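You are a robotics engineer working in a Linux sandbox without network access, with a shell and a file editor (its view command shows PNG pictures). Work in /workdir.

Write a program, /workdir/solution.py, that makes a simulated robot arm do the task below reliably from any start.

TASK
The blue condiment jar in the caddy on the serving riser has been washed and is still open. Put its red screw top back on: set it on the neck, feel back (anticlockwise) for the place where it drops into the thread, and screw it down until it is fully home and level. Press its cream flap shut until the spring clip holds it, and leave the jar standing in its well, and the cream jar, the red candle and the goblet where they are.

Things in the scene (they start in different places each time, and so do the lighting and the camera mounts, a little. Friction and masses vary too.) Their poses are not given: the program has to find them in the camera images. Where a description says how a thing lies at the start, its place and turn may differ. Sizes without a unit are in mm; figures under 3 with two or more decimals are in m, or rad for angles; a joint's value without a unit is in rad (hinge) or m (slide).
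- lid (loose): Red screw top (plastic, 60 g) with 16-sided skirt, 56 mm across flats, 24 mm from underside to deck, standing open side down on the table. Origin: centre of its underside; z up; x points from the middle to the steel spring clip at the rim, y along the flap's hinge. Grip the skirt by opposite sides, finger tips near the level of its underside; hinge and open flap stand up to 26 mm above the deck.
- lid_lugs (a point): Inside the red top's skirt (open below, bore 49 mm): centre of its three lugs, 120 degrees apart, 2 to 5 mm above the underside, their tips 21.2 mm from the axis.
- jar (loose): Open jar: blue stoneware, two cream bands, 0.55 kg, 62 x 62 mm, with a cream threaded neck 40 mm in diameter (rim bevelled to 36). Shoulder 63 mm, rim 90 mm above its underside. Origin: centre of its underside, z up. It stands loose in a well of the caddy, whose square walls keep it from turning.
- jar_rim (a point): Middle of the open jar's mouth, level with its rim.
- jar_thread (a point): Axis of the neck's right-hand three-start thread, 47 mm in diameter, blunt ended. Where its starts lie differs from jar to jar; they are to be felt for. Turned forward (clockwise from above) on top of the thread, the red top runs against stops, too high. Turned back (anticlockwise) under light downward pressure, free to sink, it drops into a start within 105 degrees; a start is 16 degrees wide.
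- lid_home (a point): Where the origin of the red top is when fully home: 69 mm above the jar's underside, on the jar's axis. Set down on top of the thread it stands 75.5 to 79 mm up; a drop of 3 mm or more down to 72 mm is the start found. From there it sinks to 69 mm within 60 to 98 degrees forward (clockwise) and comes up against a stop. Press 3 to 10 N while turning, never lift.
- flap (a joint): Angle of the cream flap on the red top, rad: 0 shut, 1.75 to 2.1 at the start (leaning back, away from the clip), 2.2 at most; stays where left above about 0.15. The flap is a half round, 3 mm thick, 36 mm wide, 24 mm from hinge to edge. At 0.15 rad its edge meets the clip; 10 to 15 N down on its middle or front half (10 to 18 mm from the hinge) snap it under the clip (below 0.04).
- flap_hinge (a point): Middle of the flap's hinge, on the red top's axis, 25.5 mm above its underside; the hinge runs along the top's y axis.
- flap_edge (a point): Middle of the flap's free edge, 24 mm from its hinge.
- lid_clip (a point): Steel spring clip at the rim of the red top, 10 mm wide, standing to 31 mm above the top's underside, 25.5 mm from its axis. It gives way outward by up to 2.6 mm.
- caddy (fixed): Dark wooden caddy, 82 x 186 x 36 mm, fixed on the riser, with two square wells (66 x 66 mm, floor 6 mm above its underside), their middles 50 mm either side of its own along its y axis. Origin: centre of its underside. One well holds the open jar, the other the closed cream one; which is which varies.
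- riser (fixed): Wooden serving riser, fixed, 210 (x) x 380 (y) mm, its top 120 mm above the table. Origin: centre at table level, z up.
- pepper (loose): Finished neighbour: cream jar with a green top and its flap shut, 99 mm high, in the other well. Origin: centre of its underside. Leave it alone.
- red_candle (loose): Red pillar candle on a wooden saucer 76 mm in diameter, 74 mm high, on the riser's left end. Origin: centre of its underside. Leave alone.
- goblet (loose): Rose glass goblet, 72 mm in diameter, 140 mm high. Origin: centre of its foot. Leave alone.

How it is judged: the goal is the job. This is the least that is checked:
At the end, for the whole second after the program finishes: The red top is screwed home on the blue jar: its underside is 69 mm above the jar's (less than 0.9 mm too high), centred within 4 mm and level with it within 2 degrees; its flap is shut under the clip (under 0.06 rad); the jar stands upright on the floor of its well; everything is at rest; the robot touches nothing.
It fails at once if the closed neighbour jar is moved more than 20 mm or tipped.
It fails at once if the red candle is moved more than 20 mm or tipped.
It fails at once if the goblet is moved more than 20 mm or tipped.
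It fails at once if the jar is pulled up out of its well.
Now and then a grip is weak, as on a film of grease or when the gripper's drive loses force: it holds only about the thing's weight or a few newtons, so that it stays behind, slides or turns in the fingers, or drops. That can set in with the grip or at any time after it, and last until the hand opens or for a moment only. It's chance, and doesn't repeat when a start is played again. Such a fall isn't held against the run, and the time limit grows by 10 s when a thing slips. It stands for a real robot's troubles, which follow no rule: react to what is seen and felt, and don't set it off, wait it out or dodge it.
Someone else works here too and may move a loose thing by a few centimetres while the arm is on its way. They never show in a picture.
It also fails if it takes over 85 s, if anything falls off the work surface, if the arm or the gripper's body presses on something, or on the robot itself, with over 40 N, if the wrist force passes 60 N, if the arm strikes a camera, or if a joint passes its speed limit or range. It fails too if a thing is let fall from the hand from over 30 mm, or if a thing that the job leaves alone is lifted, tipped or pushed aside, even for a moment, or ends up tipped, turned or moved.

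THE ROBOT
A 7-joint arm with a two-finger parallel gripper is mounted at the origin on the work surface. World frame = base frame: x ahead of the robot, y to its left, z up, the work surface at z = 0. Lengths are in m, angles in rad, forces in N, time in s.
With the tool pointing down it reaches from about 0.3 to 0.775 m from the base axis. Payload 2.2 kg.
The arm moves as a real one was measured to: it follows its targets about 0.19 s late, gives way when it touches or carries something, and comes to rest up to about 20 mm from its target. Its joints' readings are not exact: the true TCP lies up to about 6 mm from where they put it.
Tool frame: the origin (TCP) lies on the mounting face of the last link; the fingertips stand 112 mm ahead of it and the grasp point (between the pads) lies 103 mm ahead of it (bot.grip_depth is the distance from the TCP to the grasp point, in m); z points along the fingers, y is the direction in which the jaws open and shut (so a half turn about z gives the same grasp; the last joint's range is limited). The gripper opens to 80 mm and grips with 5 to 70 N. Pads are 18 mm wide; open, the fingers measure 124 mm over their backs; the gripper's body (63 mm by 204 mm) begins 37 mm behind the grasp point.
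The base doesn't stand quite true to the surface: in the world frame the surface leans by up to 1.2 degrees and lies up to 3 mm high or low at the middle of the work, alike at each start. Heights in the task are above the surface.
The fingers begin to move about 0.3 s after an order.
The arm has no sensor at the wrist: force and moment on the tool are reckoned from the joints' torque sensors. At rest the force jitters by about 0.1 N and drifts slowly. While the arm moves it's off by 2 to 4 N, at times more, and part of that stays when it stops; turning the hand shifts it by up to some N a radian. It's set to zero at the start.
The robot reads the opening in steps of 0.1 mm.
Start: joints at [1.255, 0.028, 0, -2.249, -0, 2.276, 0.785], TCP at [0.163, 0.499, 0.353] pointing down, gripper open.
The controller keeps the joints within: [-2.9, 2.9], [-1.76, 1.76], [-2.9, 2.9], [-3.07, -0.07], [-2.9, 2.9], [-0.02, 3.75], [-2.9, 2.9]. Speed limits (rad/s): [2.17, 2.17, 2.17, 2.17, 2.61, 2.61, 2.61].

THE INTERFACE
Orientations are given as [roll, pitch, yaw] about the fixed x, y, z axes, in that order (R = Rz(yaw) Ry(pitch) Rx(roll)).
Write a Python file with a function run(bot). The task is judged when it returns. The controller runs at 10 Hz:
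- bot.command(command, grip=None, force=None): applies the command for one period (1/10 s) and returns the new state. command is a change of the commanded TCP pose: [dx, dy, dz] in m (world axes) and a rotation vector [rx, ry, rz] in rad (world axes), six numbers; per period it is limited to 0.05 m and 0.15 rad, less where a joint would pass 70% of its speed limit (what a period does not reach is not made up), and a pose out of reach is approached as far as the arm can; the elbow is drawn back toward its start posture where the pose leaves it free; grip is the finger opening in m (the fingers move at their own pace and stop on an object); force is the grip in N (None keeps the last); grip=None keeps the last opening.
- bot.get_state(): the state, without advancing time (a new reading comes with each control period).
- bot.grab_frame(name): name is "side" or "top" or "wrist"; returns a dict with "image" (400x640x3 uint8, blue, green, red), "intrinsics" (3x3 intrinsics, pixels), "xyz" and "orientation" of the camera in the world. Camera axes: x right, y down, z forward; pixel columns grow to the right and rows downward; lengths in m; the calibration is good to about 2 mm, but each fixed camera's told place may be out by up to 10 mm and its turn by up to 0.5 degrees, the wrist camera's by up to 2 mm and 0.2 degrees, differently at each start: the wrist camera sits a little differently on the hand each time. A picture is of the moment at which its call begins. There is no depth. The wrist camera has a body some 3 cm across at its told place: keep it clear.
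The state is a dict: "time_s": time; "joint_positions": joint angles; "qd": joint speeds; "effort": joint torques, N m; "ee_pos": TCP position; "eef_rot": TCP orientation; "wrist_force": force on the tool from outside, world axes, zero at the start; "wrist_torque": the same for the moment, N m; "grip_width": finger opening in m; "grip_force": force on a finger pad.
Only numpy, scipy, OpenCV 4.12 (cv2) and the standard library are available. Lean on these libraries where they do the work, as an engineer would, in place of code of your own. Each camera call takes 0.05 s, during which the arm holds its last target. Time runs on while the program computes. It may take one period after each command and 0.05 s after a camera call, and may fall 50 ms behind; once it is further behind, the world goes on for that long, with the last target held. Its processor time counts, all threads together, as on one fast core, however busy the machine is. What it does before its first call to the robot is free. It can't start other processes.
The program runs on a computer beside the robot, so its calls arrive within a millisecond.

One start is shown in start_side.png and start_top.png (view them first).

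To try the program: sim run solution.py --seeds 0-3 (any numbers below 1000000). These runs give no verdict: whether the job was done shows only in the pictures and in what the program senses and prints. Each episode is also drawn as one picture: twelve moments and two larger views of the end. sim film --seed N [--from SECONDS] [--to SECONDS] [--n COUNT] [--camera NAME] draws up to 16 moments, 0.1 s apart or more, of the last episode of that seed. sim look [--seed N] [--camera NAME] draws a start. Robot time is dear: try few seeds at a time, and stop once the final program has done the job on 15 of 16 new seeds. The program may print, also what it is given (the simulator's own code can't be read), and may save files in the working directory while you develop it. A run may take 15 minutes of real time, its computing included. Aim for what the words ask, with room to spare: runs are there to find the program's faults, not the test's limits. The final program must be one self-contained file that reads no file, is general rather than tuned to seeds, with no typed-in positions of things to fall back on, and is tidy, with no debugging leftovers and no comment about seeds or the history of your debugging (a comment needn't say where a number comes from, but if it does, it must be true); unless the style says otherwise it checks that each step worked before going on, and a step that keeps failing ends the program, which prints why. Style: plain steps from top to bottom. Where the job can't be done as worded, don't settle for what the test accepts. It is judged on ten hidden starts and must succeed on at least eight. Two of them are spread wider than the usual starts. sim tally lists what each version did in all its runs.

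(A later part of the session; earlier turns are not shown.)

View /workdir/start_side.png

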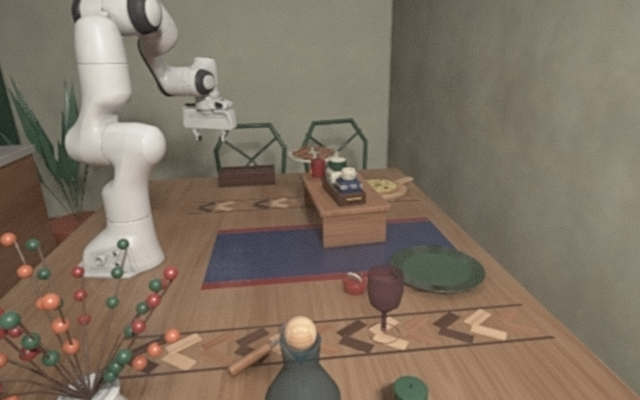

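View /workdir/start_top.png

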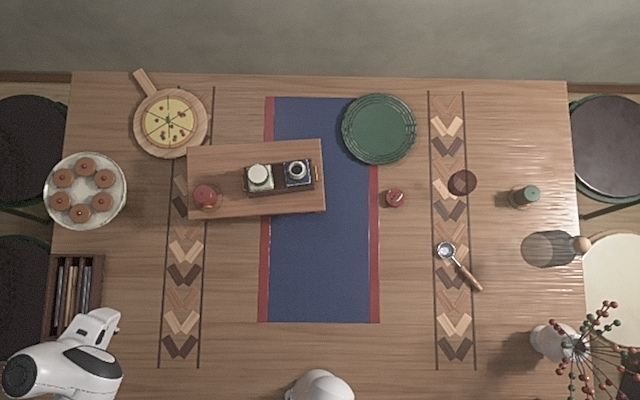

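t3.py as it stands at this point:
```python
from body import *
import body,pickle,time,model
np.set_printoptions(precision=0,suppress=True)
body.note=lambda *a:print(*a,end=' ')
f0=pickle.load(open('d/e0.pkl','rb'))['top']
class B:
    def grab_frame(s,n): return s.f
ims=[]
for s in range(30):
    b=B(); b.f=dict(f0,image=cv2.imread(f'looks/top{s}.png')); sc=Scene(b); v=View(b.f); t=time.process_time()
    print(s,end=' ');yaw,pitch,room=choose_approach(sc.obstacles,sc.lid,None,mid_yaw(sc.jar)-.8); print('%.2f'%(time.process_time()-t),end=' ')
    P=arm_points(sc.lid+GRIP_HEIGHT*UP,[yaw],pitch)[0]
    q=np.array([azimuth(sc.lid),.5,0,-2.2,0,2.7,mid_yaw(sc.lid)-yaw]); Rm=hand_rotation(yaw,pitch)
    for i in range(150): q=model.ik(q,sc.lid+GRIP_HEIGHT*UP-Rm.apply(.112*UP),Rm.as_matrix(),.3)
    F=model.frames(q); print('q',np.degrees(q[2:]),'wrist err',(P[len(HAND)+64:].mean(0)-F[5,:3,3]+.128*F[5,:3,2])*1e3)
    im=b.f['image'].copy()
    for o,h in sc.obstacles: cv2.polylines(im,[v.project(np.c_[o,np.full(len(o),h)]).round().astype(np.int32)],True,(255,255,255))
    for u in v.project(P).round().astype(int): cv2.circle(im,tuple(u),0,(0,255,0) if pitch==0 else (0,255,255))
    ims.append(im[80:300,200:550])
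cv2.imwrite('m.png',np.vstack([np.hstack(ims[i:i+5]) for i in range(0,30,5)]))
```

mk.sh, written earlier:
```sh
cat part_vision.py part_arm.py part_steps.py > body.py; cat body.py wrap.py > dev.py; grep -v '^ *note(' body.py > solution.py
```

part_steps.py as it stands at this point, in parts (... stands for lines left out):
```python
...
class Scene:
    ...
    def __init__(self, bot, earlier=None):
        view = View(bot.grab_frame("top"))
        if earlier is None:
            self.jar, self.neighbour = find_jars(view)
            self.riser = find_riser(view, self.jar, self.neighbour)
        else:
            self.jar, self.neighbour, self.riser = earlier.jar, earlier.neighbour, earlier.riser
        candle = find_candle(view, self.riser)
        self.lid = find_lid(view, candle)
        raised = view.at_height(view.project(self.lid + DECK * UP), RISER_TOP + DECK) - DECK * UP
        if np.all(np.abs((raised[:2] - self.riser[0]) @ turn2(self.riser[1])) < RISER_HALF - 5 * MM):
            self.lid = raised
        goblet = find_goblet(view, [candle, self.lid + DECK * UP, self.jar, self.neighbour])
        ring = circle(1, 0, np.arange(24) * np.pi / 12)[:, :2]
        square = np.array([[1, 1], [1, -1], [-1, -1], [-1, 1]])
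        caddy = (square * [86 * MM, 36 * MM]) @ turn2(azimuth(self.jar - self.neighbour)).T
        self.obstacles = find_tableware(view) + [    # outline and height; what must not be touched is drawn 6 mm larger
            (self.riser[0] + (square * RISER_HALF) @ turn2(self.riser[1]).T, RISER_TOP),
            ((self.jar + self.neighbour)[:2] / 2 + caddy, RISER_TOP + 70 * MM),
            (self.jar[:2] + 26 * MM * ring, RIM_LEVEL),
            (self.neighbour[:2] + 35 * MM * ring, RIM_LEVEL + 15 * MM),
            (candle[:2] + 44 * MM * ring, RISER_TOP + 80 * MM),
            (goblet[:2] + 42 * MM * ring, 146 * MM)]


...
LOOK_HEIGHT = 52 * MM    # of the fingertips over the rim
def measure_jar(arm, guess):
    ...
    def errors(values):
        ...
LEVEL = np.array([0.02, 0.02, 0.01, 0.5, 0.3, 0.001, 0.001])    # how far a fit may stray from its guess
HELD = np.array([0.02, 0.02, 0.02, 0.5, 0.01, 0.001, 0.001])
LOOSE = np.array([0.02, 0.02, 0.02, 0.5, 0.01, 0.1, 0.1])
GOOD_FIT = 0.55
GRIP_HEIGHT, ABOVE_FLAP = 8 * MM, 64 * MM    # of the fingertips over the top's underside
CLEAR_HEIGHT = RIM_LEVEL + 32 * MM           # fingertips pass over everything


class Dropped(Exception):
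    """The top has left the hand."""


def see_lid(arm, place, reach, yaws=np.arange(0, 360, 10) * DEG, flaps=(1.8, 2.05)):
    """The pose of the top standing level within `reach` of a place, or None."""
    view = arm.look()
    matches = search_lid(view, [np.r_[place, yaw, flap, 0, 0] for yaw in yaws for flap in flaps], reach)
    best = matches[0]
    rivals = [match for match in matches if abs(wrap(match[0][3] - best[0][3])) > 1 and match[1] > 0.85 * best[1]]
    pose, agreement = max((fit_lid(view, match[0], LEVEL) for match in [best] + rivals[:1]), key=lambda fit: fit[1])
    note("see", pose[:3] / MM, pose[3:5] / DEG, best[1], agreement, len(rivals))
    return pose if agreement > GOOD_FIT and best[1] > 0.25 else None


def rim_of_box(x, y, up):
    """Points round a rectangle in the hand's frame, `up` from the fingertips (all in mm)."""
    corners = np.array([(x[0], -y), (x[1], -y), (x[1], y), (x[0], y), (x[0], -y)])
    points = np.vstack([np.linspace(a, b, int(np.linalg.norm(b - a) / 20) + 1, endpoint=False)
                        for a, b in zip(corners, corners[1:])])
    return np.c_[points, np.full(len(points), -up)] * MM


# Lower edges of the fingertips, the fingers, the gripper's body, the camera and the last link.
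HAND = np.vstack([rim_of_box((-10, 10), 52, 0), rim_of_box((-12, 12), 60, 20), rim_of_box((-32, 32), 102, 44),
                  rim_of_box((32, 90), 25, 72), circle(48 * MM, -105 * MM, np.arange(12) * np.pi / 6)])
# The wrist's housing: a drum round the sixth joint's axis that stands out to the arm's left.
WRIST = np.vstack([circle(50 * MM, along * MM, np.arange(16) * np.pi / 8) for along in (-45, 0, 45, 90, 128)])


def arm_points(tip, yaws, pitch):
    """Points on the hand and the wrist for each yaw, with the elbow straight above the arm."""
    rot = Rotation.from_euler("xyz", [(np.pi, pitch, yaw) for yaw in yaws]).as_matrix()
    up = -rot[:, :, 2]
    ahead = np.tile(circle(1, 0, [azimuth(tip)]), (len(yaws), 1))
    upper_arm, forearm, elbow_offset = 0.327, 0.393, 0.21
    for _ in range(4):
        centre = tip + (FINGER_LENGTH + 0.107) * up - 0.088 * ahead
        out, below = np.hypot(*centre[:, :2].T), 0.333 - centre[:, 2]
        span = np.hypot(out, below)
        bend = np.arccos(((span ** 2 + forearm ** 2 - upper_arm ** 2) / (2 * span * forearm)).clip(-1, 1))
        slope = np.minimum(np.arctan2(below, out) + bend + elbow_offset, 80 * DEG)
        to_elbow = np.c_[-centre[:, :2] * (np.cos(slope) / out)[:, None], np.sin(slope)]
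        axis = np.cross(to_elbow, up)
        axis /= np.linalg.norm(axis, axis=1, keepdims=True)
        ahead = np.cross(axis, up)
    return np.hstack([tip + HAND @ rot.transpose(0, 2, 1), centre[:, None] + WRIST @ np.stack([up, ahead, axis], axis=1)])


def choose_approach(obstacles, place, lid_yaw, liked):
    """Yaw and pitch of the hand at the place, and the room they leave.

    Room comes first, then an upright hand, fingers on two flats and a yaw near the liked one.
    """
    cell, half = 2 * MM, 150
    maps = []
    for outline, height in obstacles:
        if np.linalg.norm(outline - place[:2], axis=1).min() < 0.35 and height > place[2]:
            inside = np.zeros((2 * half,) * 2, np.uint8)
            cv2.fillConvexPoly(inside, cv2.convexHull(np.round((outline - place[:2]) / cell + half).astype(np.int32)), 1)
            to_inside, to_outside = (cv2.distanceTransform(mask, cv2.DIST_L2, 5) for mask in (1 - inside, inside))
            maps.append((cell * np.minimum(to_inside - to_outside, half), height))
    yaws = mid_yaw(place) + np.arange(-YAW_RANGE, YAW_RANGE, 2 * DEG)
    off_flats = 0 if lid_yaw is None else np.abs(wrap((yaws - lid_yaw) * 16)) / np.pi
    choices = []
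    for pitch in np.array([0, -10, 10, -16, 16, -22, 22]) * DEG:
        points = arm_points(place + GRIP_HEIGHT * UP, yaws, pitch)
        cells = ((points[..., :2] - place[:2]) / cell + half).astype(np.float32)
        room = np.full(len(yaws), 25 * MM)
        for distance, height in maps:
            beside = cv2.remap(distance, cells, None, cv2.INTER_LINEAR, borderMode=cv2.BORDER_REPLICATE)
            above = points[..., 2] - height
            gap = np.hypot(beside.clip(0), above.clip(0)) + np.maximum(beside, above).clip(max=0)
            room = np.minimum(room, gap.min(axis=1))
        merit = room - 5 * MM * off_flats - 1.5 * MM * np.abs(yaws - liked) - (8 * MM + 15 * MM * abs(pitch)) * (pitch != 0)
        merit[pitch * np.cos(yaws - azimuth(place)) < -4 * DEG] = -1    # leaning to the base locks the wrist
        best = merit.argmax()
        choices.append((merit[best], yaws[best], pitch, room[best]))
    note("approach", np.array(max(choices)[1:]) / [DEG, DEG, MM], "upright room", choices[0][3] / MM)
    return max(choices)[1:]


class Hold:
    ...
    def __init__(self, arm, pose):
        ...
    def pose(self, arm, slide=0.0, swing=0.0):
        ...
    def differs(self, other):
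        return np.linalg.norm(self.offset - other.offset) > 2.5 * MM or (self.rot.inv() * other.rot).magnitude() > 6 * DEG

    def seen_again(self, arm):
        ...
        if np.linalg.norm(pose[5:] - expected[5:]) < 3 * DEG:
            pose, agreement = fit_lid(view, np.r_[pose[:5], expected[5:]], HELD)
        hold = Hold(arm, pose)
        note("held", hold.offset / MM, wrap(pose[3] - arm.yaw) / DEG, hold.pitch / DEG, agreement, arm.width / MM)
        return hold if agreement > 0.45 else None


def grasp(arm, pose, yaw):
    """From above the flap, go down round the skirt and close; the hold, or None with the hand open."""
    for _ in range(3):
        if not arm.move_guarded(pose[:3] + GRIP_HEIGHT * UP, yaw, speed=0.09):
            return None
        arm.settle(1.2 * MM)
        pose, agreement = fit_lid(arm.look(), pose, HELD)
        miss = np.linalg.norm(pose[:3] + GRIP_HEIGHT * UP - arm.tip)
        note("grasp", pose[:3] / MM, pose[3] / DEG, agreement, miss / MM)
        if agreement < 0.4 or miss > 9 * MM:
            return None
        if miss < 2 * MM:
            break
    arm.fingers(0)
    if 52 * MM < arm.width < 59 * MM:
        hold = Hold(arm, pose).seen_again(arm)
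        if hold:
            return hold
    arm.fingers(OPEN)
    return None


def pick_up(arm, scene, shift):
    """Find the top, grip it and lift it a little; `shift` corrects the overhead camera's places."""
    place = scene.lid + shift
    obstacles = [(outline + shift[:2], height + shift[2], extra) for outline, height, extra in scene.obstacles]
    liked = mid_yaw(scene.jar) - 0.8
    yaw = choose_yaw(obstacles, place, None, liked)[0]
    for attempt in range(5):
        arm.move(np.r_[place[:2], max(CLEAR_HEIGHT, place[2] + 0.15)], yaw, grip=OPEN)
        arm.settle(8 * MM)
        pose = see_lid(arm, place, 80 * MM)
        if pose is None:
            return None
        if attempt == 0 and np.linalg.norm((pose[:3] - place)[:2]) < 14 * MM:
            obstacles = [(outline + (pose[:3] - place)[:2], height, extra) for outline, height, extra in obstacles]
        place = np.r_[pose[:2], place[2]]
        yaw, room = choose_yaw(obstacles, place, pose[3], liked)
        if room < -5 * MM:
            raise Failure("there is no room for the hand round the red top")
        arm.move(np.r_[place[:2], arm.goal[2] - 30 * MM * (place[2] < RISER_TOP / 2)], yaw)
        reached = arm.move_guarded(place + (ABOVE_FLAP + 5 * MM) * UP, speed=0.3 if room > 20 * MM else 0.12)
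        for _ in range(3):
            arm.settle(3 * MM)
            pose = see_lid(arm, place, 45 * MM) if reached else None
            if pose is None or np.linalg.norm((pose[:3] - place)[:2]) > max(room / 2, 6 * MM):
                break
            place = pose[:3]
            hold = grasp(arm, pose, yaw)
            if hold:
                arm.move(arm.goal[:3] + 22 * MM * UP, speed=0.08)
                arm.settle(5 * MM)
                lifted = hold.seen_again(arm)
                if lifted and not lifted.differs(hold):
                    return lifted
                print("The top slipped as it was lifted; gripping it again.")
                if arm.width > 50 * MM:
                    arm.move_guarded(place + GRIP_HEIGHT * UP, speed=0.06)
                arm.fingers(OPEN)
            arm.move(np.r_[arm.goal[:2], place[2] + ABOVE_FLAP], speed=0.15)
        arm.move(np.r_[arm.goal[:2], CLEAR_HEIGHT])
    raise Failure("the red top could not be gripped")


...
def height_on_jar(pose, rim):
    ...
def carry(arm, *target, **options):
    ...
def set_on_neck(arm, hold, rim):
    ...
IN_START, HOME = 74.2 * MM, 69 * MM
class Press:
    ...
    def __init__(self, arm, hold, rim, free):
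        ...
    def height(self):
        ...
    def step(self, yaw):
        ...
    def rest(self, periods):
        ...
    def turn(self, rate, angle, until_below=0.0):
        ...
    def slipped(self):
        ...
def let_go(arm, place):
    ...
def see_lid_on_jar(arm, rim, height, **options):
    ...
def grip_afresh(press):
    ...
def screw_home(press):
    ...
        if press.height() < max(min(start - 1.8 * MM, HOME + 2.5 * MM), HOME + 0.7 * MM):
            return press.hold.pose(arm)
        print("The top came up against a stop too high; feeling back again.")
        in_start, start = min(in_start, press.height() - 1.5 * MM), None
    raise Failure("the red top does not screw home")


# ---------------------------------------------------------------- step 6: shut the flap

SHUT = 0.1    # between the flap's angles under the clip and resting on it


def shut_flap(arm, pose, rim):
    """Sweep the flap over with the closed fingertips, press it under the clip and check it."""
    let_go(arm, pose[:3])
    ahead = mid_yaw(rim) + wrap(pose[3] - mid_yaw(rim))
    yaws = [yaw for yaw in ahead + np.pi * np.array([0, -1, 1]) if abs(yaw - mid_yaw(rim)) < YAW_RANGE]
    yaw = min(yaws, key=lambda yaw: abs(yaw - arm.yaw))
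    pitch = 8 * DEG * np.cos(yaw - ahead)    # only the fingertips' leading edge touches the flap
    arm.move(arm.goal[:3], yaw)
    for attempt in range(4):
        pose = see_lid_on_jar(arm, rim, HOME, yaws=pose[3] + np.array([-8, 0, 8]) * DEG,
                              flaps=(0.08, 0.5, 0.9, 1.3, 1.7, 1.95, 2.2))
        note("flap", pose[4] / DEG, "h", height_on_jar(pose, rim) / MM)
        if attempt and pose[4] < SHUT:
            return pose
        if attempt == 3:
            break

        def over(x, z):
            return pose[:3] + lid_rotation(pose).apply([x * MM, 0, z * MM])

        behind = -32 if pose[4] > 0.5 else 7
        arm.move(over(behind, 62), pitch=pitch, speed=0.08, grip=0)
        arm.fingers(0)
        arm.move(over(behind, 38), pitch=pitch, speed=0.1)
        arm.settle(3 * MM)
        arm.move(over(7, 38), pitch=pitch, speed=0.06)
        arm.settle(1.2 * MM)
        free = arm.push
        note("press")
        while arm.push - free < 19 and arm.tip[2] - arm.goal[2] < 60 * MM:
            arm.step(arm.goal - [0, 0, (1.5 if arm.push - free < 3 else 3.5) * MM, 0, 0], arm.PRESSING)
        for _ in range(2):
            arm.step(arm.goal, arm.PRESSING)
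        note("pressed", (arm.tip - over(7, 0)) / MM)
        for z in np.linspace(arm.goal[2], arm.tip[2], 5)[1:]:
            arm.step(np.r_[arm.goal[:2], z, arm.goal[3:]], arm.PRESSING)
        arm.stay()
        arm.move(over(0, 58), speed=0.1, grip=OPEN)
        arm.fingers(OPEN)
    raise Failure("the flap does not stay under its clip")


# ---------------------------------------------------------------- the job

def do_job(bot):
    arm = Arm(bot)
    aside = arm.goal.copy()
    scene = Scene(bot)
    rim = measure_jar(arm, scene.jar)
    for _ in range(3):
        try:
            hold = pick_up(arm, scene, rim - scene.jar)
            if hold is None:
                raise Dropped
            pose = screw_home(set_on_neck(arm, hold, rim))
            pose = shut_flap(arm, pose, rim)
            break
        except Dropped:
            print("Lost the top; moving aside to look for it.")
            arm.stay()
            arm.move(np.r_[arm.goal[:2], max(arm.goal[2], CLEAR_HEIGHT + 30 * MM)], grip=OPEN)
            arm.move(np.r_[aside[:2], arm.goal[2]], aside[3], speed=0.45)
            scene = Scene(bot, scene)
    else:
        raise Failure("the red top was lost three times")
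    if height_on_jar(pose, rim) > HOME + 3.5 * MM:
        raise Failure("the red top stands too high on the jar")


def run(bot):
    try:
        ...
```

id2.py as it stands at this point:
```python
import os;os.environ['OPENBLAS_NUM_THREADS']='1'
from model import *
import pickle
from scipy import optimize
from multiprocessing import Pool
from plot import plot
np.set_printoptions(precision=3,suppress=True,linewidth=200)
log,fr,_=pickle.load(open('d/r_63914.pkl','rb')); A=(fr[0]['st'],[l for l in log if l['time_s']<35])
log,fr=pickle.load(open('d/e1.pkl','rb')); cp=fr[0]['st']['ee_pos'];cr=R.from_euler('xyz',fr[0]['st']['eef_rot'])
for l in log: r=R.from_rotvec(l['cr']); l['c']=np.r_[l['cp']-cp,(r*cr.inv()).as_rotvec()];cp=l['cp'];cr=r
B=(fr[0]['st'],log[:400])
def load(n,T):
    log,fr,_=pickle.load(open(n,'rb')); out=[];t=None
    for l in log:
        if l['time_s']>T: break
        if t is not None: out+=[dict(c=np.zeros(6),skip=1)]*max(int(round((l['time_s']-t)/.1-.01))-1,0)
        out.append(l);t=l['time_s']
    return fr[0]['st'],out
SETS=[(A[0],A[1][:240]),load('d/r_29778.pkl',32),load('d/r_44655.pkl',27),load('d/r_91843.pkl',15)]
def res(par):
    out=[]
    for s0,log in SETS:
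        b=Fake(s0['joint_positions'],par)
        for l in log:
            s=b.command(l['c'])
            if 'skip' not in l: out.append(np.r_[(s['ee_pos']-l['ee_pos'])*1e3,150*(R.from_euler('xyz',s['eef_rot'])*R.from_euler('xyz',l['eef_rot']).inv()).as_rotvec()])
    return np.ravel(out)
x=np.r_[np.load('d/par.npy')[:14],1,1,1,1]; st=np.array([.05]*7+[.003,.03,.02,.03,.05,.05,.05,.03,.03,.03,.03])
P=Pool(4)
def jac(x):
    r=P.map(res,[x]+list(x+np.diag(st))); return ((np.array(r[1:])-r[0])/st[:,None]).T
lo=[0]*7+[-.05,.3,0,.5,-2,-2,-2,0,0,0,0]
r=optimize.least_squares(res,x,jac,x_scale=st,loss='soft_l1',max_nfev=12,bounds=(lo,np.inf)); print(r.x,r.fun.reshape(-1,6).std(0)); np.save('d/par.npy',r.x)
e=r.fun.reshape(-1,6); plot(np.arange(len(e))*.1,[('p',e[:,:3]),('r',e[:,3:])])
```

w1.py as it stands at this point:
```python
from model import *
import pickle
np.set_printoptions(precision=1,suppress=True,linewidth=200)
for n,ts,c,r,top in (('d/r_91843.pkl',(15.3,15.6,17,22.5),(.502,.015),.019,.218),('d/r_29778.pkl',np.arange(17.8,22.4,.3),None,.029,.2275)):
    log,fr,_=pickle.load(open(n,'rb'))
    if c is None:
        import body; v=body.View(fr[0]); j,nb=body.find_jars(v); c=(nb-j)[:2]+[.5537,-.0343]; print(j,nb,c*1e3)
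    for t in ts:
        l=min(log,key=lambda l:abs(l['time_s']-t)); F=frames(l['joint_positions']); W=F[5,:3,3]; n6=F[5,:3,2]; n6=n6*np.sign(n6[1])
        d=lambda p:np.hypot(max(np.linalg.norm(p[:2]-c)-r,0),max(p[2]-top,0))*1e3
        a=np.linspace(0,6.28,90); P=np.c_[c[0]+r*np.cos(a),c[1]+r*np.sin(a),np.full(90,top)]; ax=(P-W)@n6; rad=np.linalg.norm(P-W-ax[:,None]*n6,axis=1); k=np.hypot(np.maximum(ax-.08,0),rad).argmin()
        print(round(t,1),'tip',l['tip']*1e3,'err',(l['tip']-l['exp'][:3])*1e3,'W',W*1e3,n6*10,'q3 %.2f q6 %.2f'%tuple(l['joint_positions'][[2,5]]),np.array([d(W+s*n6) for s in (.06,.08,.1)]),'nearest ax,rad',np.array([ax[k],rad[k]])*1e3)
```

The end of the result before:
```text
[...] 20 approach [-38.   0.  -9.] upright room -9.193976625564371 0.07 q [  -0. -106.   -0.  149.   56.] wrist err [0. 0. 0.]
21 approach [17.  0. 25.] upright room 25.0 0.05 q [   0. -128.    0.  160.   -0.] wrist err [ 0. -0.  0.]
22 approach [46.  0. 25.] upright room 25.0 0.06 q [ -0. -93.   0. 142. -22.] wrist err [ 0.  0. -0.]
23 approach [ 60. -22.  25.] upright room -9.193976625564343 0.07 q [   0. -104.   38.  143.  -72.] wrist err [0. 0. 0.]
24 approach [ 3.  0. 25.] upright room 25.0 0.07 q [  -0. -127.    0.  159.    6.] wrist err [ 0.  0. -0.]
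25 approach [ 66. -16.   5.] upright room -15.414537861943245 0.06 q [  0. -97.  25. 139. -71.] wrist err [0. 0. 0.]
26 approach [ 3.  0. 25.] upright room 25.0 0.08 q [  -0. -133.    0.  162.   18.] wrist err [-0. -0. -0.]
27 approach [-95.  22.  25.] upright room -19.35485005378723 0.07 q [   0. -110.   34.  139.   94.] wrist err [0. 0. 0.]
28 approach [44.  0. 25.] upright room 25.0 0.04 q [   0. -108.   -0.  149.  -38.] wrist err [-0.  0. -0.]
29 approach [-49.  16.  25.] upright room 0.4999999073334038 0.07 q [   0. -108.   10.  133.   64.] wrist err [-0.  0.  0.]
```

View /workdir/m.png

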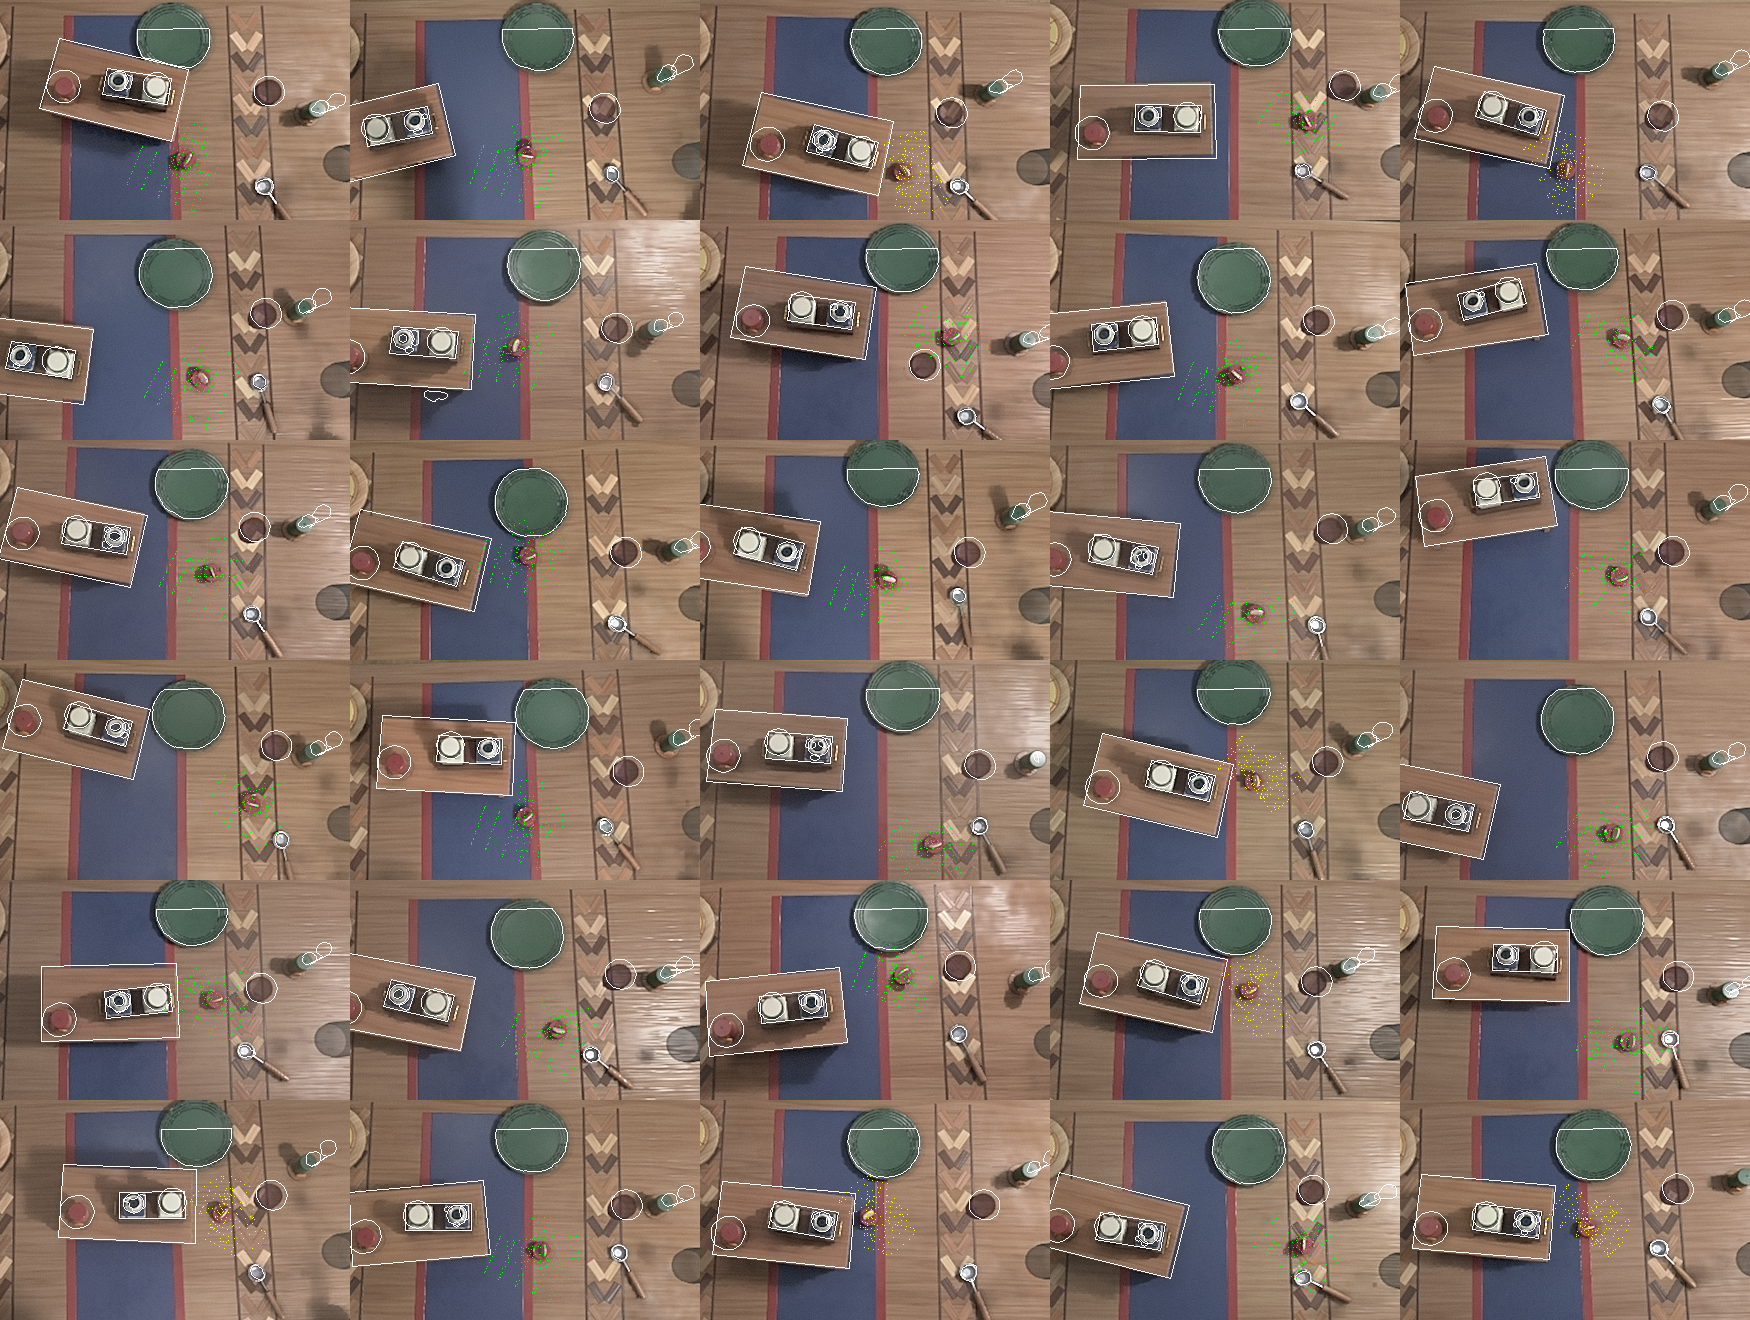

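```bash
cd /workdir; python3 - <<'E'
def sub(s,a,b):
    assert s.count(a)==1,(s.count(a),a); return s.replace(a,b)
s=open('part_steps.py').read()
s=sub(s,"# Lower edges of the fingertips, the fingers, the gripper's body, the camera and the last link.","# Edges of the fingertips, the fingers, the gripper's body, the camera and the last link.")
s=sub(s,"""                  rim_of_box((32, 90), 25, 72), circle(48 * MM, -105 * MM, np.arange(12) * np.pi / 6)])""",
"""                  rim_of_box((-32, 32), 102, 105), rim_of_box((32, 90), 25, 72), rim_of_box((32, 90), 25, 112),
                  rim_of_box((-28, 28), 102, 140)] + [circle(46 * MM, -up * MM, np.arange(12) * np.pi / 6) for up in (112, 140)])""")
s=sub(s,'''"""Points on the hand and the wrist for each yaw, with the elbow straight above the arm."""''','''"""For each yaw: points on the hand and the wrist, and whether the wrist can take that posture."""''')
s=sub(s,"""        axis /= np.linalg.norm(axis, axis=1, keepdims=True)
        ahead = np.cross(axis, up)
    return np.hstack([tip + HAND @ rot.transpose(0, 2, 1), centre[:, None] + WRIST @ np.stack([up, ahead, axis], axis=1)])
""","""        kink = np.linalg.norm(axis, axis=1)
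        axis /= kink[:, None]
        ahead = np.cross(axis, up)
    swing = wrap(azimuth(ahead.T) - azimuth(tip))
    possible = (kink > 0.15) & (np.abs(swing) < 1.1) & (np.abs(mid_yaw(tip) - yaws + swing) < YAW_RANGE) & (span < 0.7)
    wrist = centre[:, None] + WRIST @ np.stack([up, ahead, axis], axis=1)
    return np.hstack([tip + HAND @ rot.transpose(0, 2, 1), wrist]), possible
""")
s=sub(s,"[0, -10, 10, -16, 16, -22, 22]","[0, -4, 4, -7, 7, -11, 11, -16, 16, -22, 22]")
s=sub(s,"points = arm_points(","points, possible = arm_points(")
s=sub(s,"""        merit = room - 5 * MM * off_flats - 1.5 * MM * np.abs(yaws - liked) - (8 * MM + 15 * MM * abs(pitch)) * (pitch != 0)
        merit[pitch * np.cos(yaws - azimuth(place)) < -4 * DEG] = -1    # leaning to the base locks the wrist
        best = merit.argmax()
""","""        fuss = 5 * off_flats + 1.5 * np.abs(yaws - liked) + 8 * (pitch != 0) + 15 * abs(pitch)
        merit = np.where(possible, room + 2 * np.minimum(room, 12 * MM) - fuss * MM, -np.inf)
        best = merit.argmax()
""")
s=sub(s,"""    # outline and height; what must not be touched is drawn 6 mm larger""","""    # outline and height, the loose things with a margin""")
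s=sub(s,"35 * MM * ring, RIM_LEVEL + 15 * MM","33 * MM * ring, RIM_LEVEL + 14 * MM").replace("goblet[:2] + 42 * MM","goblet[:2] + 43 * MM")
s=sub(s,"""def see_lid(arm, place, reach, yaws=np.arange(0, 360, 10) * DEG, flaps=(1.8, 2.05)):""","""def see_lid(arm, place, reach, yaws=np.arange(0, 360, 10) * DEG, flaps=(1.8, 2.05), spread=LEVEL):""").replace("fit_lid(view, match[0], LEVEL)","fit_lid(view, match[0], spread)")
s=sub(s,"HELD = np","AT_HEIGHT = np.array([0.02, 0.02, 1e-5, 0.5, 0.3, 0.001, 0.001])\nHELD = np")
s=sub(s,"""(self.rot.inv() * other.rot).magnitude() > 6 * DEG
""","""(self.rot.inv() * other.rot).magnitude() > 8 * DEG

    def is_square(self):
        return abs(self.pitch) < 2.5 * DEG and abs(self.offset[0]) < 3 * MM and abs(self.offset[2] - GRIP_HEIGHT) < 5 * MM
""")
a=s.index('def pick_up'); b=s.index('# ---------------------------------------------------------------- step 6')
s=s[:a]+'''def lift(arm, hold, place):
    """Raise the top clear of everything; if the grip fails on the way, put it back, open and return False."""
    arm.move(arm.goal[:3] + 22 * MM * UP, speed=0.08)
    arm.settle(5 * MM)
    lifted = hold.seen_again(arm)
    if lifted and not lifted.differs(hold) and not arm.grip_is_weak():
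        if not any(arm.grip_is_weak() for _ in arm.path(np.r_[arm.goal[:2], CLEAR_HEIGHT + 22 * MM])):
            return True
    print("The grip on the top is failing; taking it again.")
    if arm.width > 50 * MM:
        arm.move(np.r_[arm.goal[:2], place[2] + 30 * MM], speed=0.25)
        arm.move_guarded(place + GRIP_HEIGHT * UP, speed=0.06)
        arm.settle(3 * MM)
    arm.fingers(OPEN)
    return False


def pick_up(arm, scene, rim):
    """Find the top with the wrist camera, grip it and lift it; the hold."""
    shift = rim - scene.jar    # from the overhead camera's places to the arm's
    place, liked = scene.lid + shift, mid_yaw(rim) - 0.8
    obstacles = [(outline + shift[:2], height + shift[2]) for outline, height in scene.obstacles]
    yaw = choose_approach(obstacles, place, None, liked)[0]
    for attempt in range(4):
        arm.move(np.r_[place[:2], max(CLEAR_HEIGHT, place[2] + 0.15)], yaw, 0.0, grip=OPEN)
        arm.settle(8 * MM)
        pose = see_lid(arm, place, 80 * MM, spread=AT_HEIGHT)
        if pose is None:
            raise Dropped
        error = (pose[:3] - place)[:2]
        note("shift", shift / MM, "error", error / MM)
        if attempt == 0 and np.linalg.norm(error) < 14 * MM:    # not moved: the shift at table level is this much more
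            obstacles = [(outline + error * (1 - height / rim[2]), height) for outline, height in obstacles]
        place = pose[:3]
        yaw, pitch, room = choose_approach(obstacles, place, pose[3], liked)
        if room < -4 * MM:
            raise Failure("there is no room for the hand round the red top")
        arm.move(np.r_[place[:2], arm.goal[2]], yaw, pitch)
        reached = arm.move_guarded(place + (ABOVE_FLAP + 5 * MM) * UP, speed=0.3 if room > 20 * MM else 0.13)
        for _ in range(2 if reached else 0):
            arm.settle(3 * MM)
            pose = see_lid(arm, place, 50 * MM)
            if pose is None or np.linalg.norm((pose[:3] - place)[:2]) > max(room / 2, 6 * MM):
                break
            hold = grasp(arm, pose, yaw, 0.09 if room > 10 * MM else 0.045)
            if hold and lift(arm, hold, pose[:3]):
                return hold
            arm.move(np.r_[arm.goal[:2], place[2] + ABOVE_FLAP], speed=0.15)
        arm.move(np.r_[arm.goal[:2], max(CLEAR_HEIGHT, arm.goal[2])])
    raise Failure("the red top could not be gripped")


# ---------------------------------------------------------------- step 4: set it on the neck

def carry(arm, *target, **options):
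    for _ in arm.path(*target, **options):
        if arm.width < 50 * MM:
            raise Dropped


def set_on_neck(arm, hold, rim):
    """Carry the top over and lower it until it rests on the thread; the press that keeps it there."""
    yaw = mid_yaw(rim) if abs(arm.goal[4]) < 8 * DEG else azimuth(rim) - np.sign(arm.goal[4]) * np.pi / 2
    for _ in range(3):
        carry(arm, rim + LOOK_HEIGHT * UP, yaw)
        arm.settle(2 * MM)
        seen = hold.seen_again(arm)
        if seen is None:
            raise Dropped
        hold = hold.blend(seen)
        view = arm.look()
        centre, agreement = locate_rim(view, rim, 12, lid_pixels(view, hold.pose(arm)))
        note("rim2", (centre - rim) / MM, agreement)
        rim = centre if agreement > 0.6 else rim
        pitch = 0.0 if abs(hold.pitch) < 2.5 * DEG else hold.pitch
        carry(arm, rim + 6 * MM * UP - hand_rotation(yaw, pitch).apply(hold.offset), pitch=pitch, speed=0.07)
        arm.settle(1 * MM)
        note("lower")
        pushes = [arm.push]
        while arm.push - np.median(pushes[:6]) < 3.5 and len(pushes) < 25:
            arm.step(arm.goal - [0, 0, 1.6 * MM, 0, 0])
            pushes.append(arm.push)
            if arm.width < 50 * MM:
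                raise Dropped
        press = Press(arm, hold, rim, np.median(pushes[:6]))
        slipped = press.slipped()
        note("touch", press.height() / MM, press.free, slipped)
        if press.height() < 83 * MM:
            return grip_afresh(press) if slipped or not hold.is_square() else press
        print("The top caught on the rim; setting it down again.")
        hold = press.hold
        arm.stay()
    raise Failure("the red top does not go over the neck")


# ---------------------------------------------------------------- step 5: find the thread and screw it home

# Heights of the top's underside over the jar's as the cameras give them, which is about 1 mm too high.
IN_START = 74.7 * MM    # between the top of the thread and the floor of a start
NEAR_HOME = 71.5 * MM   # between the floor of a start and home
HOME = 70 * MM


class Press:
    """Keeps the top on the jar's axis under 3 to 10 N, free to rise and sink, while the hand turns."""

    def __init__(self, arm, hold, rim, free):
        self.arm, self.hold, self.rim, self.free = arm, hold, rim, free
        self.lead = 9 * MM    # of the goal below the fingertips; the arm's springiness makes the force of it
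        arm.trim[5] -= np.clip(arm.trim[5], -1.5 * DEG, 1.5 * DEG)    # the last joint's friction, which would bias its lag
        arm.stay()

    def height(self):
        return self.hold.pose(self.arm)[2] - self.rim[2] + RIM

    def step(self, yaw):
        arm = self.arm
        force = arm.push - self.free
        self.lead = np.clip(self.lead + 0.4 * MM * (np.clip(force, 4.5, 7.5) - force), 2 * MM, 18 * MM)
        tip = self.rim - hand_rotation(arm.yaw, arm.goal[4]).apply(self.hold.offset)
        arm.step(np.r_[tip[:2], arm.tip[2] - self.lead, yaw, arm.goal[4]], arm.PRESSING)

    def turn(self, rate, angle, until_below=0.0):
        """Turn by up to `angle`; says what ended it: "sunk", "stop", "weak" or "free"."""
        arm, way = self.arm, np.sign(rate)
        end = np.clip(arm.yaw + way * angle, mid_yaw(self.rim) - YAW_RANGE, mid_yaw(self.rim) + YAW_RANGE)
        while way * (end - arm.yaw) > 0:
            if self.height() < until_below:
                return "sunk"
            self.step(arm.goal[3] + rate / 10)
            if arm.grip_is_weak():
                return "weak"
            if way * (arm.expected()[3] - arm.yaw) > 3 * DEG:    # about 1 N m
                return "stop"
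        return "free"

    def slipped(self):
        """Stop turning and check that the top still sits firmly in the hand as it did."""
        yaw = self.arm.yaw
        for _ in range(4):
            self.step(yaw)
        seen = self.hold.seen_again(self.arm)
        moved = seen is None or seen.differs(self.hold)
        if moved and seen:
            self.hold = seen
        return moved or self.arm.grip_is_weak()


def let_go(arm, place):
    """Open the hand on the jar and rise above the flap."""
    arm.stay()
    arm.fingers(OPEN)
    if arm.width < OPEN - 6 * MM:
        raise Failure("the fingers do not open")
    arm.move(place + ABOVE_FLAP * UP, speed=0.15)


def see_lid_on_jar(arm, place, **options):
    arm.settle(3 * MM)
    pose = see_lid(arm, place, 12 * MM, **options)
    if pose is None:
        raise Dropped
    return pose


def grip_afresh(press):
    """Leave the top on the neck and take it again, square, with the wrist in the middle of its range."""
    arm, rim = press.arm, press.rim
    place = rim + (75 * MM - RIM) * UP
    for _ in range(3):
        print("Gripping the top afresh on the jar.")
        let_go(arm, place)
        arm.move(arm.goal[:3], mid_yaw(rim), 0.0)
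        pose = see_lid_on_jar(arm, place, flaps=(1.3, 1.8, 2.1))
        hold = grasp(arm, pose, mid_yaw(rim) + wrap((pose[3] - mid_yaw(rim)) * 16) / 16, 0.09)
        if hold:
            press = Press(arm, hold, rim, press.free)
            if not press.slipped():
                return press
    raise Failure("the red top could not be gripped on the jar")


def screw_home(press):
    """Feel back for a thread start, then turn forward to the stop; the top's pose at home."""
    in_start, in_thread = IN_START, False
    for _ in range(5):
        if not in_thread:
            note("back", press.height() / MM)
            ended = press.turn(32 * DEG, 130 * DEG, in_start)
            slipped = press.slipped()
            note("dropped", ended, press.height() / MM, press.arm.yaw / DEG, slipped)
            if slipped or ended in ("weak", "free"):
                press = grip_afresh(press)
                continue
            in_thread = True
        start = press.height()
        ended = press.turn(-35 * DEG, 45 * DEG) if start > NEAR_HOME else "free"
        if ended == "free":
            ended = press.turn(-22 * DEG, 85 * DEG)
        slipped = press.slipped()
        note("forward", ended, press.height() / MM, press.arm.yaw / DEG, slipped)
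        if slipped or ended != "stop":
            press = grip_afresh(press)
        elif press.height() < NEAR_HOME or press.height() < min(start - 2 * MM, NEAR_HOME + 1.5 * MM):
            return press.hold.pose(press.arm)
        else:
            print("The top came up against a stop too high; feeling back again.")
            in_start, in_thread = min(IN_START, press.height() - 1.5 * MM), False
    raise Failure("the red top does not screw home")


'''+s[b:]
s=sub(s,"def grasp(arm, pose, yaw):","def grasp(arm, pose, yaw, speed):")
s=sub(s,"yaw, speed=0.09):","yaw, speed=speed):")
s=sub(s,"    def is_square(self):",'''    def blend(self, seen):
        """A later sighting of the hold: averaged in, or taken as it is if the top has moved."""
        if not seen.differs(self):
            seen.offset = (seen.offset + self.offset) / 2
        return seen

    def is_square(self):''')
s=sub(s,"""        pose = see_lid_on_jar(arm, rim, HOME, yaws=pose[3] + np.array([-8, 0, 8]) * DEG,
                              flaps=(0.08, 0.5, 0.9, 1.3, 1.7, 1.95, 2.2))
        note("flap", pose[4] / DEG, "h", height_on_jar(pose, rim) / MM)
""","""        pose = see_lid_on_jar(arm, pose[:3], yaws=pose[3] + np.array([-8, 0, 8]) * DEG,
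                              flaps=(0.08, 0.5, 0.9, 1.3, 1.7, 1.95, 2.2), spread=AT_HEIGHT)
        note("flap", pose[4] / DEG)
""")
s=sub(s,"""        if attempt and pose[4] < SHUT:
            return pose""","""        if attempt and pose[4] < SHUT:
            return""")
s=sub(s,"arm.move(over(0, 58), speed=0.1, grip=OPEN)","arm.move(over(0, 58), pitch=0.0, speed=0.1, grip=OPEN)")
a=s.index('def do_job'); b=s.index('def run')
s=s[:a]+'''def do_job(bot):
    arm = Arm(bot)
    aside = arm.goal.copy()
    scene = Scene(bot)
    rim = measure_jar(arm, scene.jar)
    for _ in range(3):
        try:
            hold = pick_up(arm, scene, rim)
            press = set_on_neck(arm, hold, rim)
            pose = screw_home(press)
            shut_flap(arm, pose, rim)
            return
        except Dropped:
            print("Lost the top; moving aside to look for it.")
            arm.stay()
            arm.move(np.r_[arm.goal[:2], max(arm.goal[2], CLEAR_HEIGHT + 30 * MM)], grip=OPEN)
            arm.move(np.r_[aside[:2], arm.goal[2]], aside[3], 0.0, speed=0.45)
            scene = Scene(bot, scene)
    raise Failure("the red top was lost three times")


'''+s[b:]
s=s.replace("HOME = 70 * MM\n","")
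open('part_steps.py','w').write(s)
E
sh mk.sh; sed -i 's/pitch)\[0\]$/pitch)[0][0]/' t3.py; python3 t3.py | cut -c1-120
cat > off.py <<'E'
from body import *
import body,pickle,sys
np.set_printoptions(precision=2,suppress=True,linewidth=200)
body.note=lambda *a:print('   ',*a)
class A:
    def __init__(s,f):
        c=Calibration(*f['cal']); s.v=c.view(f,f['st']); p,s.rot=c.true_pose(f['st']); s.tip=p+s.rot.apply(.112*UP); s.yaw=azimuth(s.rot.apply([1,0,0])); s.width=f['st']['grip_width']
    def look(s): return s.v
def frame(n,t):
    fr=[f for f in pickle.load(open(n,'rb'))[1] if f['cam']=='wrist']; return A(min(fr,key=lambda f:abs(f['st']['time_s']-t)))
if __name__=='__main__':
  for n,t0,rel,ry,fl,ts in (('d/r_44655.pkl',22.7,[-1.6,0,8],-22,106,(18.2,19.1,22.7,28.2)),('d/r_29778.pkl',27.9,[.7,0,7.3],-68,107,(21.6,24.2,27.9,33.2,37.9,42.5,49.3))):
    a=frame(n,t0); h=Hold(a,np.r_[a.tip+a.rot.apply(np.array(rel)*MM),a.yaw+ry*DEG,fl*DEG,0,0])
    for t in ts: print(t); h.seen_again(frame(n,t))
E
python3 off.py
```

```text
0 approach [-114.    0.   21.] upright room 20.572246983647346 0.22 q [   0. -138.    0.  165.  136.] wrist err [-0.  0.
1 approach [15.  0. 25.] upright room 25.0 0.19 q [  -0. -138.    0.  165.   10.] wrist err [-0.  0. -0.]
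2 approach [-100.   22.   25.] upright room -17.60096289217472 0.16 q [   0. -131.   36.  145.   77.] wrist err [0. 0. 0
3 approach [123.   0.  21.] upright room 21.413180977106094 0.11 q [   0.  -91.    0.  141. -114.] wrist err [ 0.  0. -0
4 approach [-104.   11.   25.] upright room 4.550000187009573 0.14 q [   0. -144.   41.  163.   93.] wrist err [1. 3. 1.
5 approach [25.  0. 25.] upright room 25.0 0.10 q [  -0. -134.    0.  163.   -8.] wrist err [-0.  0. -0.]
6 approach [17.  0. 25.] upright room 25.0 0.16 q [  -0. -123.   -0.  157.   14.] wrist err [0. 0. 0.]
7 approach [-5.  0. 25.] upright room 25.0 0.13 q [ -0. -90.  -0. 140.  16.] wrist err [-0.  0. -0.]
8 approach [17.  0. 25.] upright room 25.0 0.11 q [   0. -136.    0.  164.    6.] wrist err [-0.  0.  0.]
9 approach [79.  0. 25.] upright room 25.0 0.11 q [   0. -104.    0.  147.  -62.] wrist err [-0.  0.  0.]
10 approach [-0.  0. 25.] upright room 25.0 0.15 q [  -0. -116.   -0.  154.   18.] wrist err [-0.  0.  0.]
11 approach [26.  0. 23.] upright room 22.598721086978912 0.14 q [  -0. -114.   -0.  152.    2.] wrist err [-0. -0.  0.]
12 approach [ 8.  0. 25.] upright room 25.0 0.12 q [   0. -128.   -0.  160.   16.] wrist err [ 0. -0.  0.]
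13 approach [ 7.  0. 25.] upright room 25.0 0.18 q [   0. -140.   -0.  166.    6.] wrist err [-0. -0.  0.]
14 approach [-25.   0.  24.] upright room 23.8925963640213 0.12 q [  -0. -117.   -0.  154.   40.] wrist err [ 0. -0. -0.
15 approach [17.  0. 25.] upright room 25.0 0.08 q [  -0. -109.    0.  150.  -10.] wrist err [0. 0. 0.]
16 approach [-95.   0.  25.] upright room 25.0 0.14 q [   0. -139.    0.  165.  120.] wrist err [-0.  0.  0.]
17 approach [-1.  0. 25.] upright room 25.0 0.07 q [  -0. -136.    0.  164.    4.] wrist err [-0.  0.  0.]
18 approach [-57.  16.  25.] upright room -13.00000000000001 0.14 q [  0. -99.  10. 129.  68.] wrist err [0. 0. 0.]
19 approach [19.  0. 25.] upright room 25.0 0.12 q [   0. -138.    0.  165.   -8.] wrist err [ 0. -0. -0.]
20 approach [124.  22.  10.] upright room -9.193976625564371 0.22 q [  -0. -113.  -59.  169.  -53.] wrist err [ 52. -10.
21 approach [17.  0. 25.] upright room 25.0 0.19 q [   0. -128.    0.  160.   -0.] wrist err [ 0. -0.  0.]
22 approach [48.  0. 25.] upright room 25.0 0.22 q [  0. -93.   0. 142. -24.] wrist err [ 0.  0. -0.]
23 approach [ 62. -22.  25.] upright room -9.193976625564343 0.16 q [   0. -104.   38.  142.  -73.] wrist err [0. 0. 0.]
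24 approach [ 3.  0. 25.] upright room 25.0 0.14 q [  -0. -127.    0.  159.    6.] wrist err [ 0.  0. -0.]
25 approach [-78. -16.   4.] upright room -15.000000596046448 0.20 q [  -0. -106.  -33.  157.  125.] wrist err [ 1. -1. 
26 approach [ 3.  0. 25.] upright room 25.0 0.18 q [  -0. -133.    0.  162.   18.] wrist err [-0. -0. -0.]
27 approach [-95.  22.  25.] upright room -19.35485005378723 0.15 q [   0. -110.   34.  139.   94.] wrist err [0. 0. 0.]
28 approach [44.  0. 25.] upright room 25.0 0.09 q [   0. -108.   -0.  149.  -38.] wrist err [-0.  0. -0.]
29 approach [ 39. -16.  25.] upright room 0.4999999073334038 0.16 q [   0. -122.   44.  160.  -55.] wrist err [1. 3. 1.]
18.2
    loose [0.53 0.33 0.84] [  0.86 -25.14   1.44  -0.64] 0.8981481481481481
    held [-1.11 -0.14  6.9 ] -21.2764900455983 0.07374445821560428 0.9032258064516129 55.5
19.1
    loose [0.35 0.07 0.37] [ 0.59 -0.15  1.48 -1.31] 0.8976744186046511
    held [-1.38  0.12  7.02] -22.853433749501594 -0.16043379014291845 0.8651162790697674 55.75
22.7
    loose [0.22 0.19 0.46] [-0.69 -0.16  0.18 -0.09] 0.8657407407407407
    held [-1.31  0.1   7.49] -22.662521407091898 -0.16848953174730058 0.8657407407407407 55.75
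28.2
    loose [-0.78 -2.37  1.83] [-0.22  0.04 -0.89 -0.24] 0.8333333333333334
    held [-3.77  0.42  5.68] -23.21268814651347 -0.16083305721339064 0.8168316831683168 55.75
21.6
    loose [0.39 0.7  1.01] [ 0.13  0.18 -1.87 -1.85] 0.8714285714285714
    held [1.31 0.51 7.08] -66.76402071533083 0.042502319393669975 0.8066037735849056 55.5
24.2
    loose [0.18 0.05 0.61] [-0.61  2.19 -2.66 -0.99] 0.8714285714285714
    held [0.6  0.03 7.4 ] -68.82163882155 -1.6353773537738558 0.8476190476190476 55.5
27.9
    loose [ 0.2   0.09 -0.05] [-0.21 -0.16  0.25  0.46] 0.8666666666666667
    held [1.01 0.22 7.3 ] -67.9147882089875 0.05548227858411906 0.8523809523809524 55.5
33.2
    loose [ 0.12 -0.33 -0.12] [ 0.21 -1.05 -0.65  0.58] 0.9150943396226415
    held [0.71 0.31 7.6 ] -67.6358801934917 0.043436840908500814 0.8952380952380953 55.5
37.9
    loose [-0.49 -0.89  1.03] [ 2.   -0.15  0.91  1.12] 0.9052132701421801
    held [1.43 0.82 6.56] -65.85613745356716 0.043959340259695216 0.8820754716981132 55.5
42.5
    loose [0.25 0.88 0.57] [-2.47  1.41 -0.92  1.59] 0.8285714285714286
    held [ 1.77 -0.11  6.95] -70.36533703670058 -0.43887585583851374 0.8483412322274881 55.5
49.3
    loose [-0.89  0.85 -0.95] [-3.42 -0.03  0.73 -1.64] 0.5138888888888888
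    held [ 2.18 -0.02  8.01] -72.05065665308668 0.05506572145571641 0.48826291079812206 55.625
```

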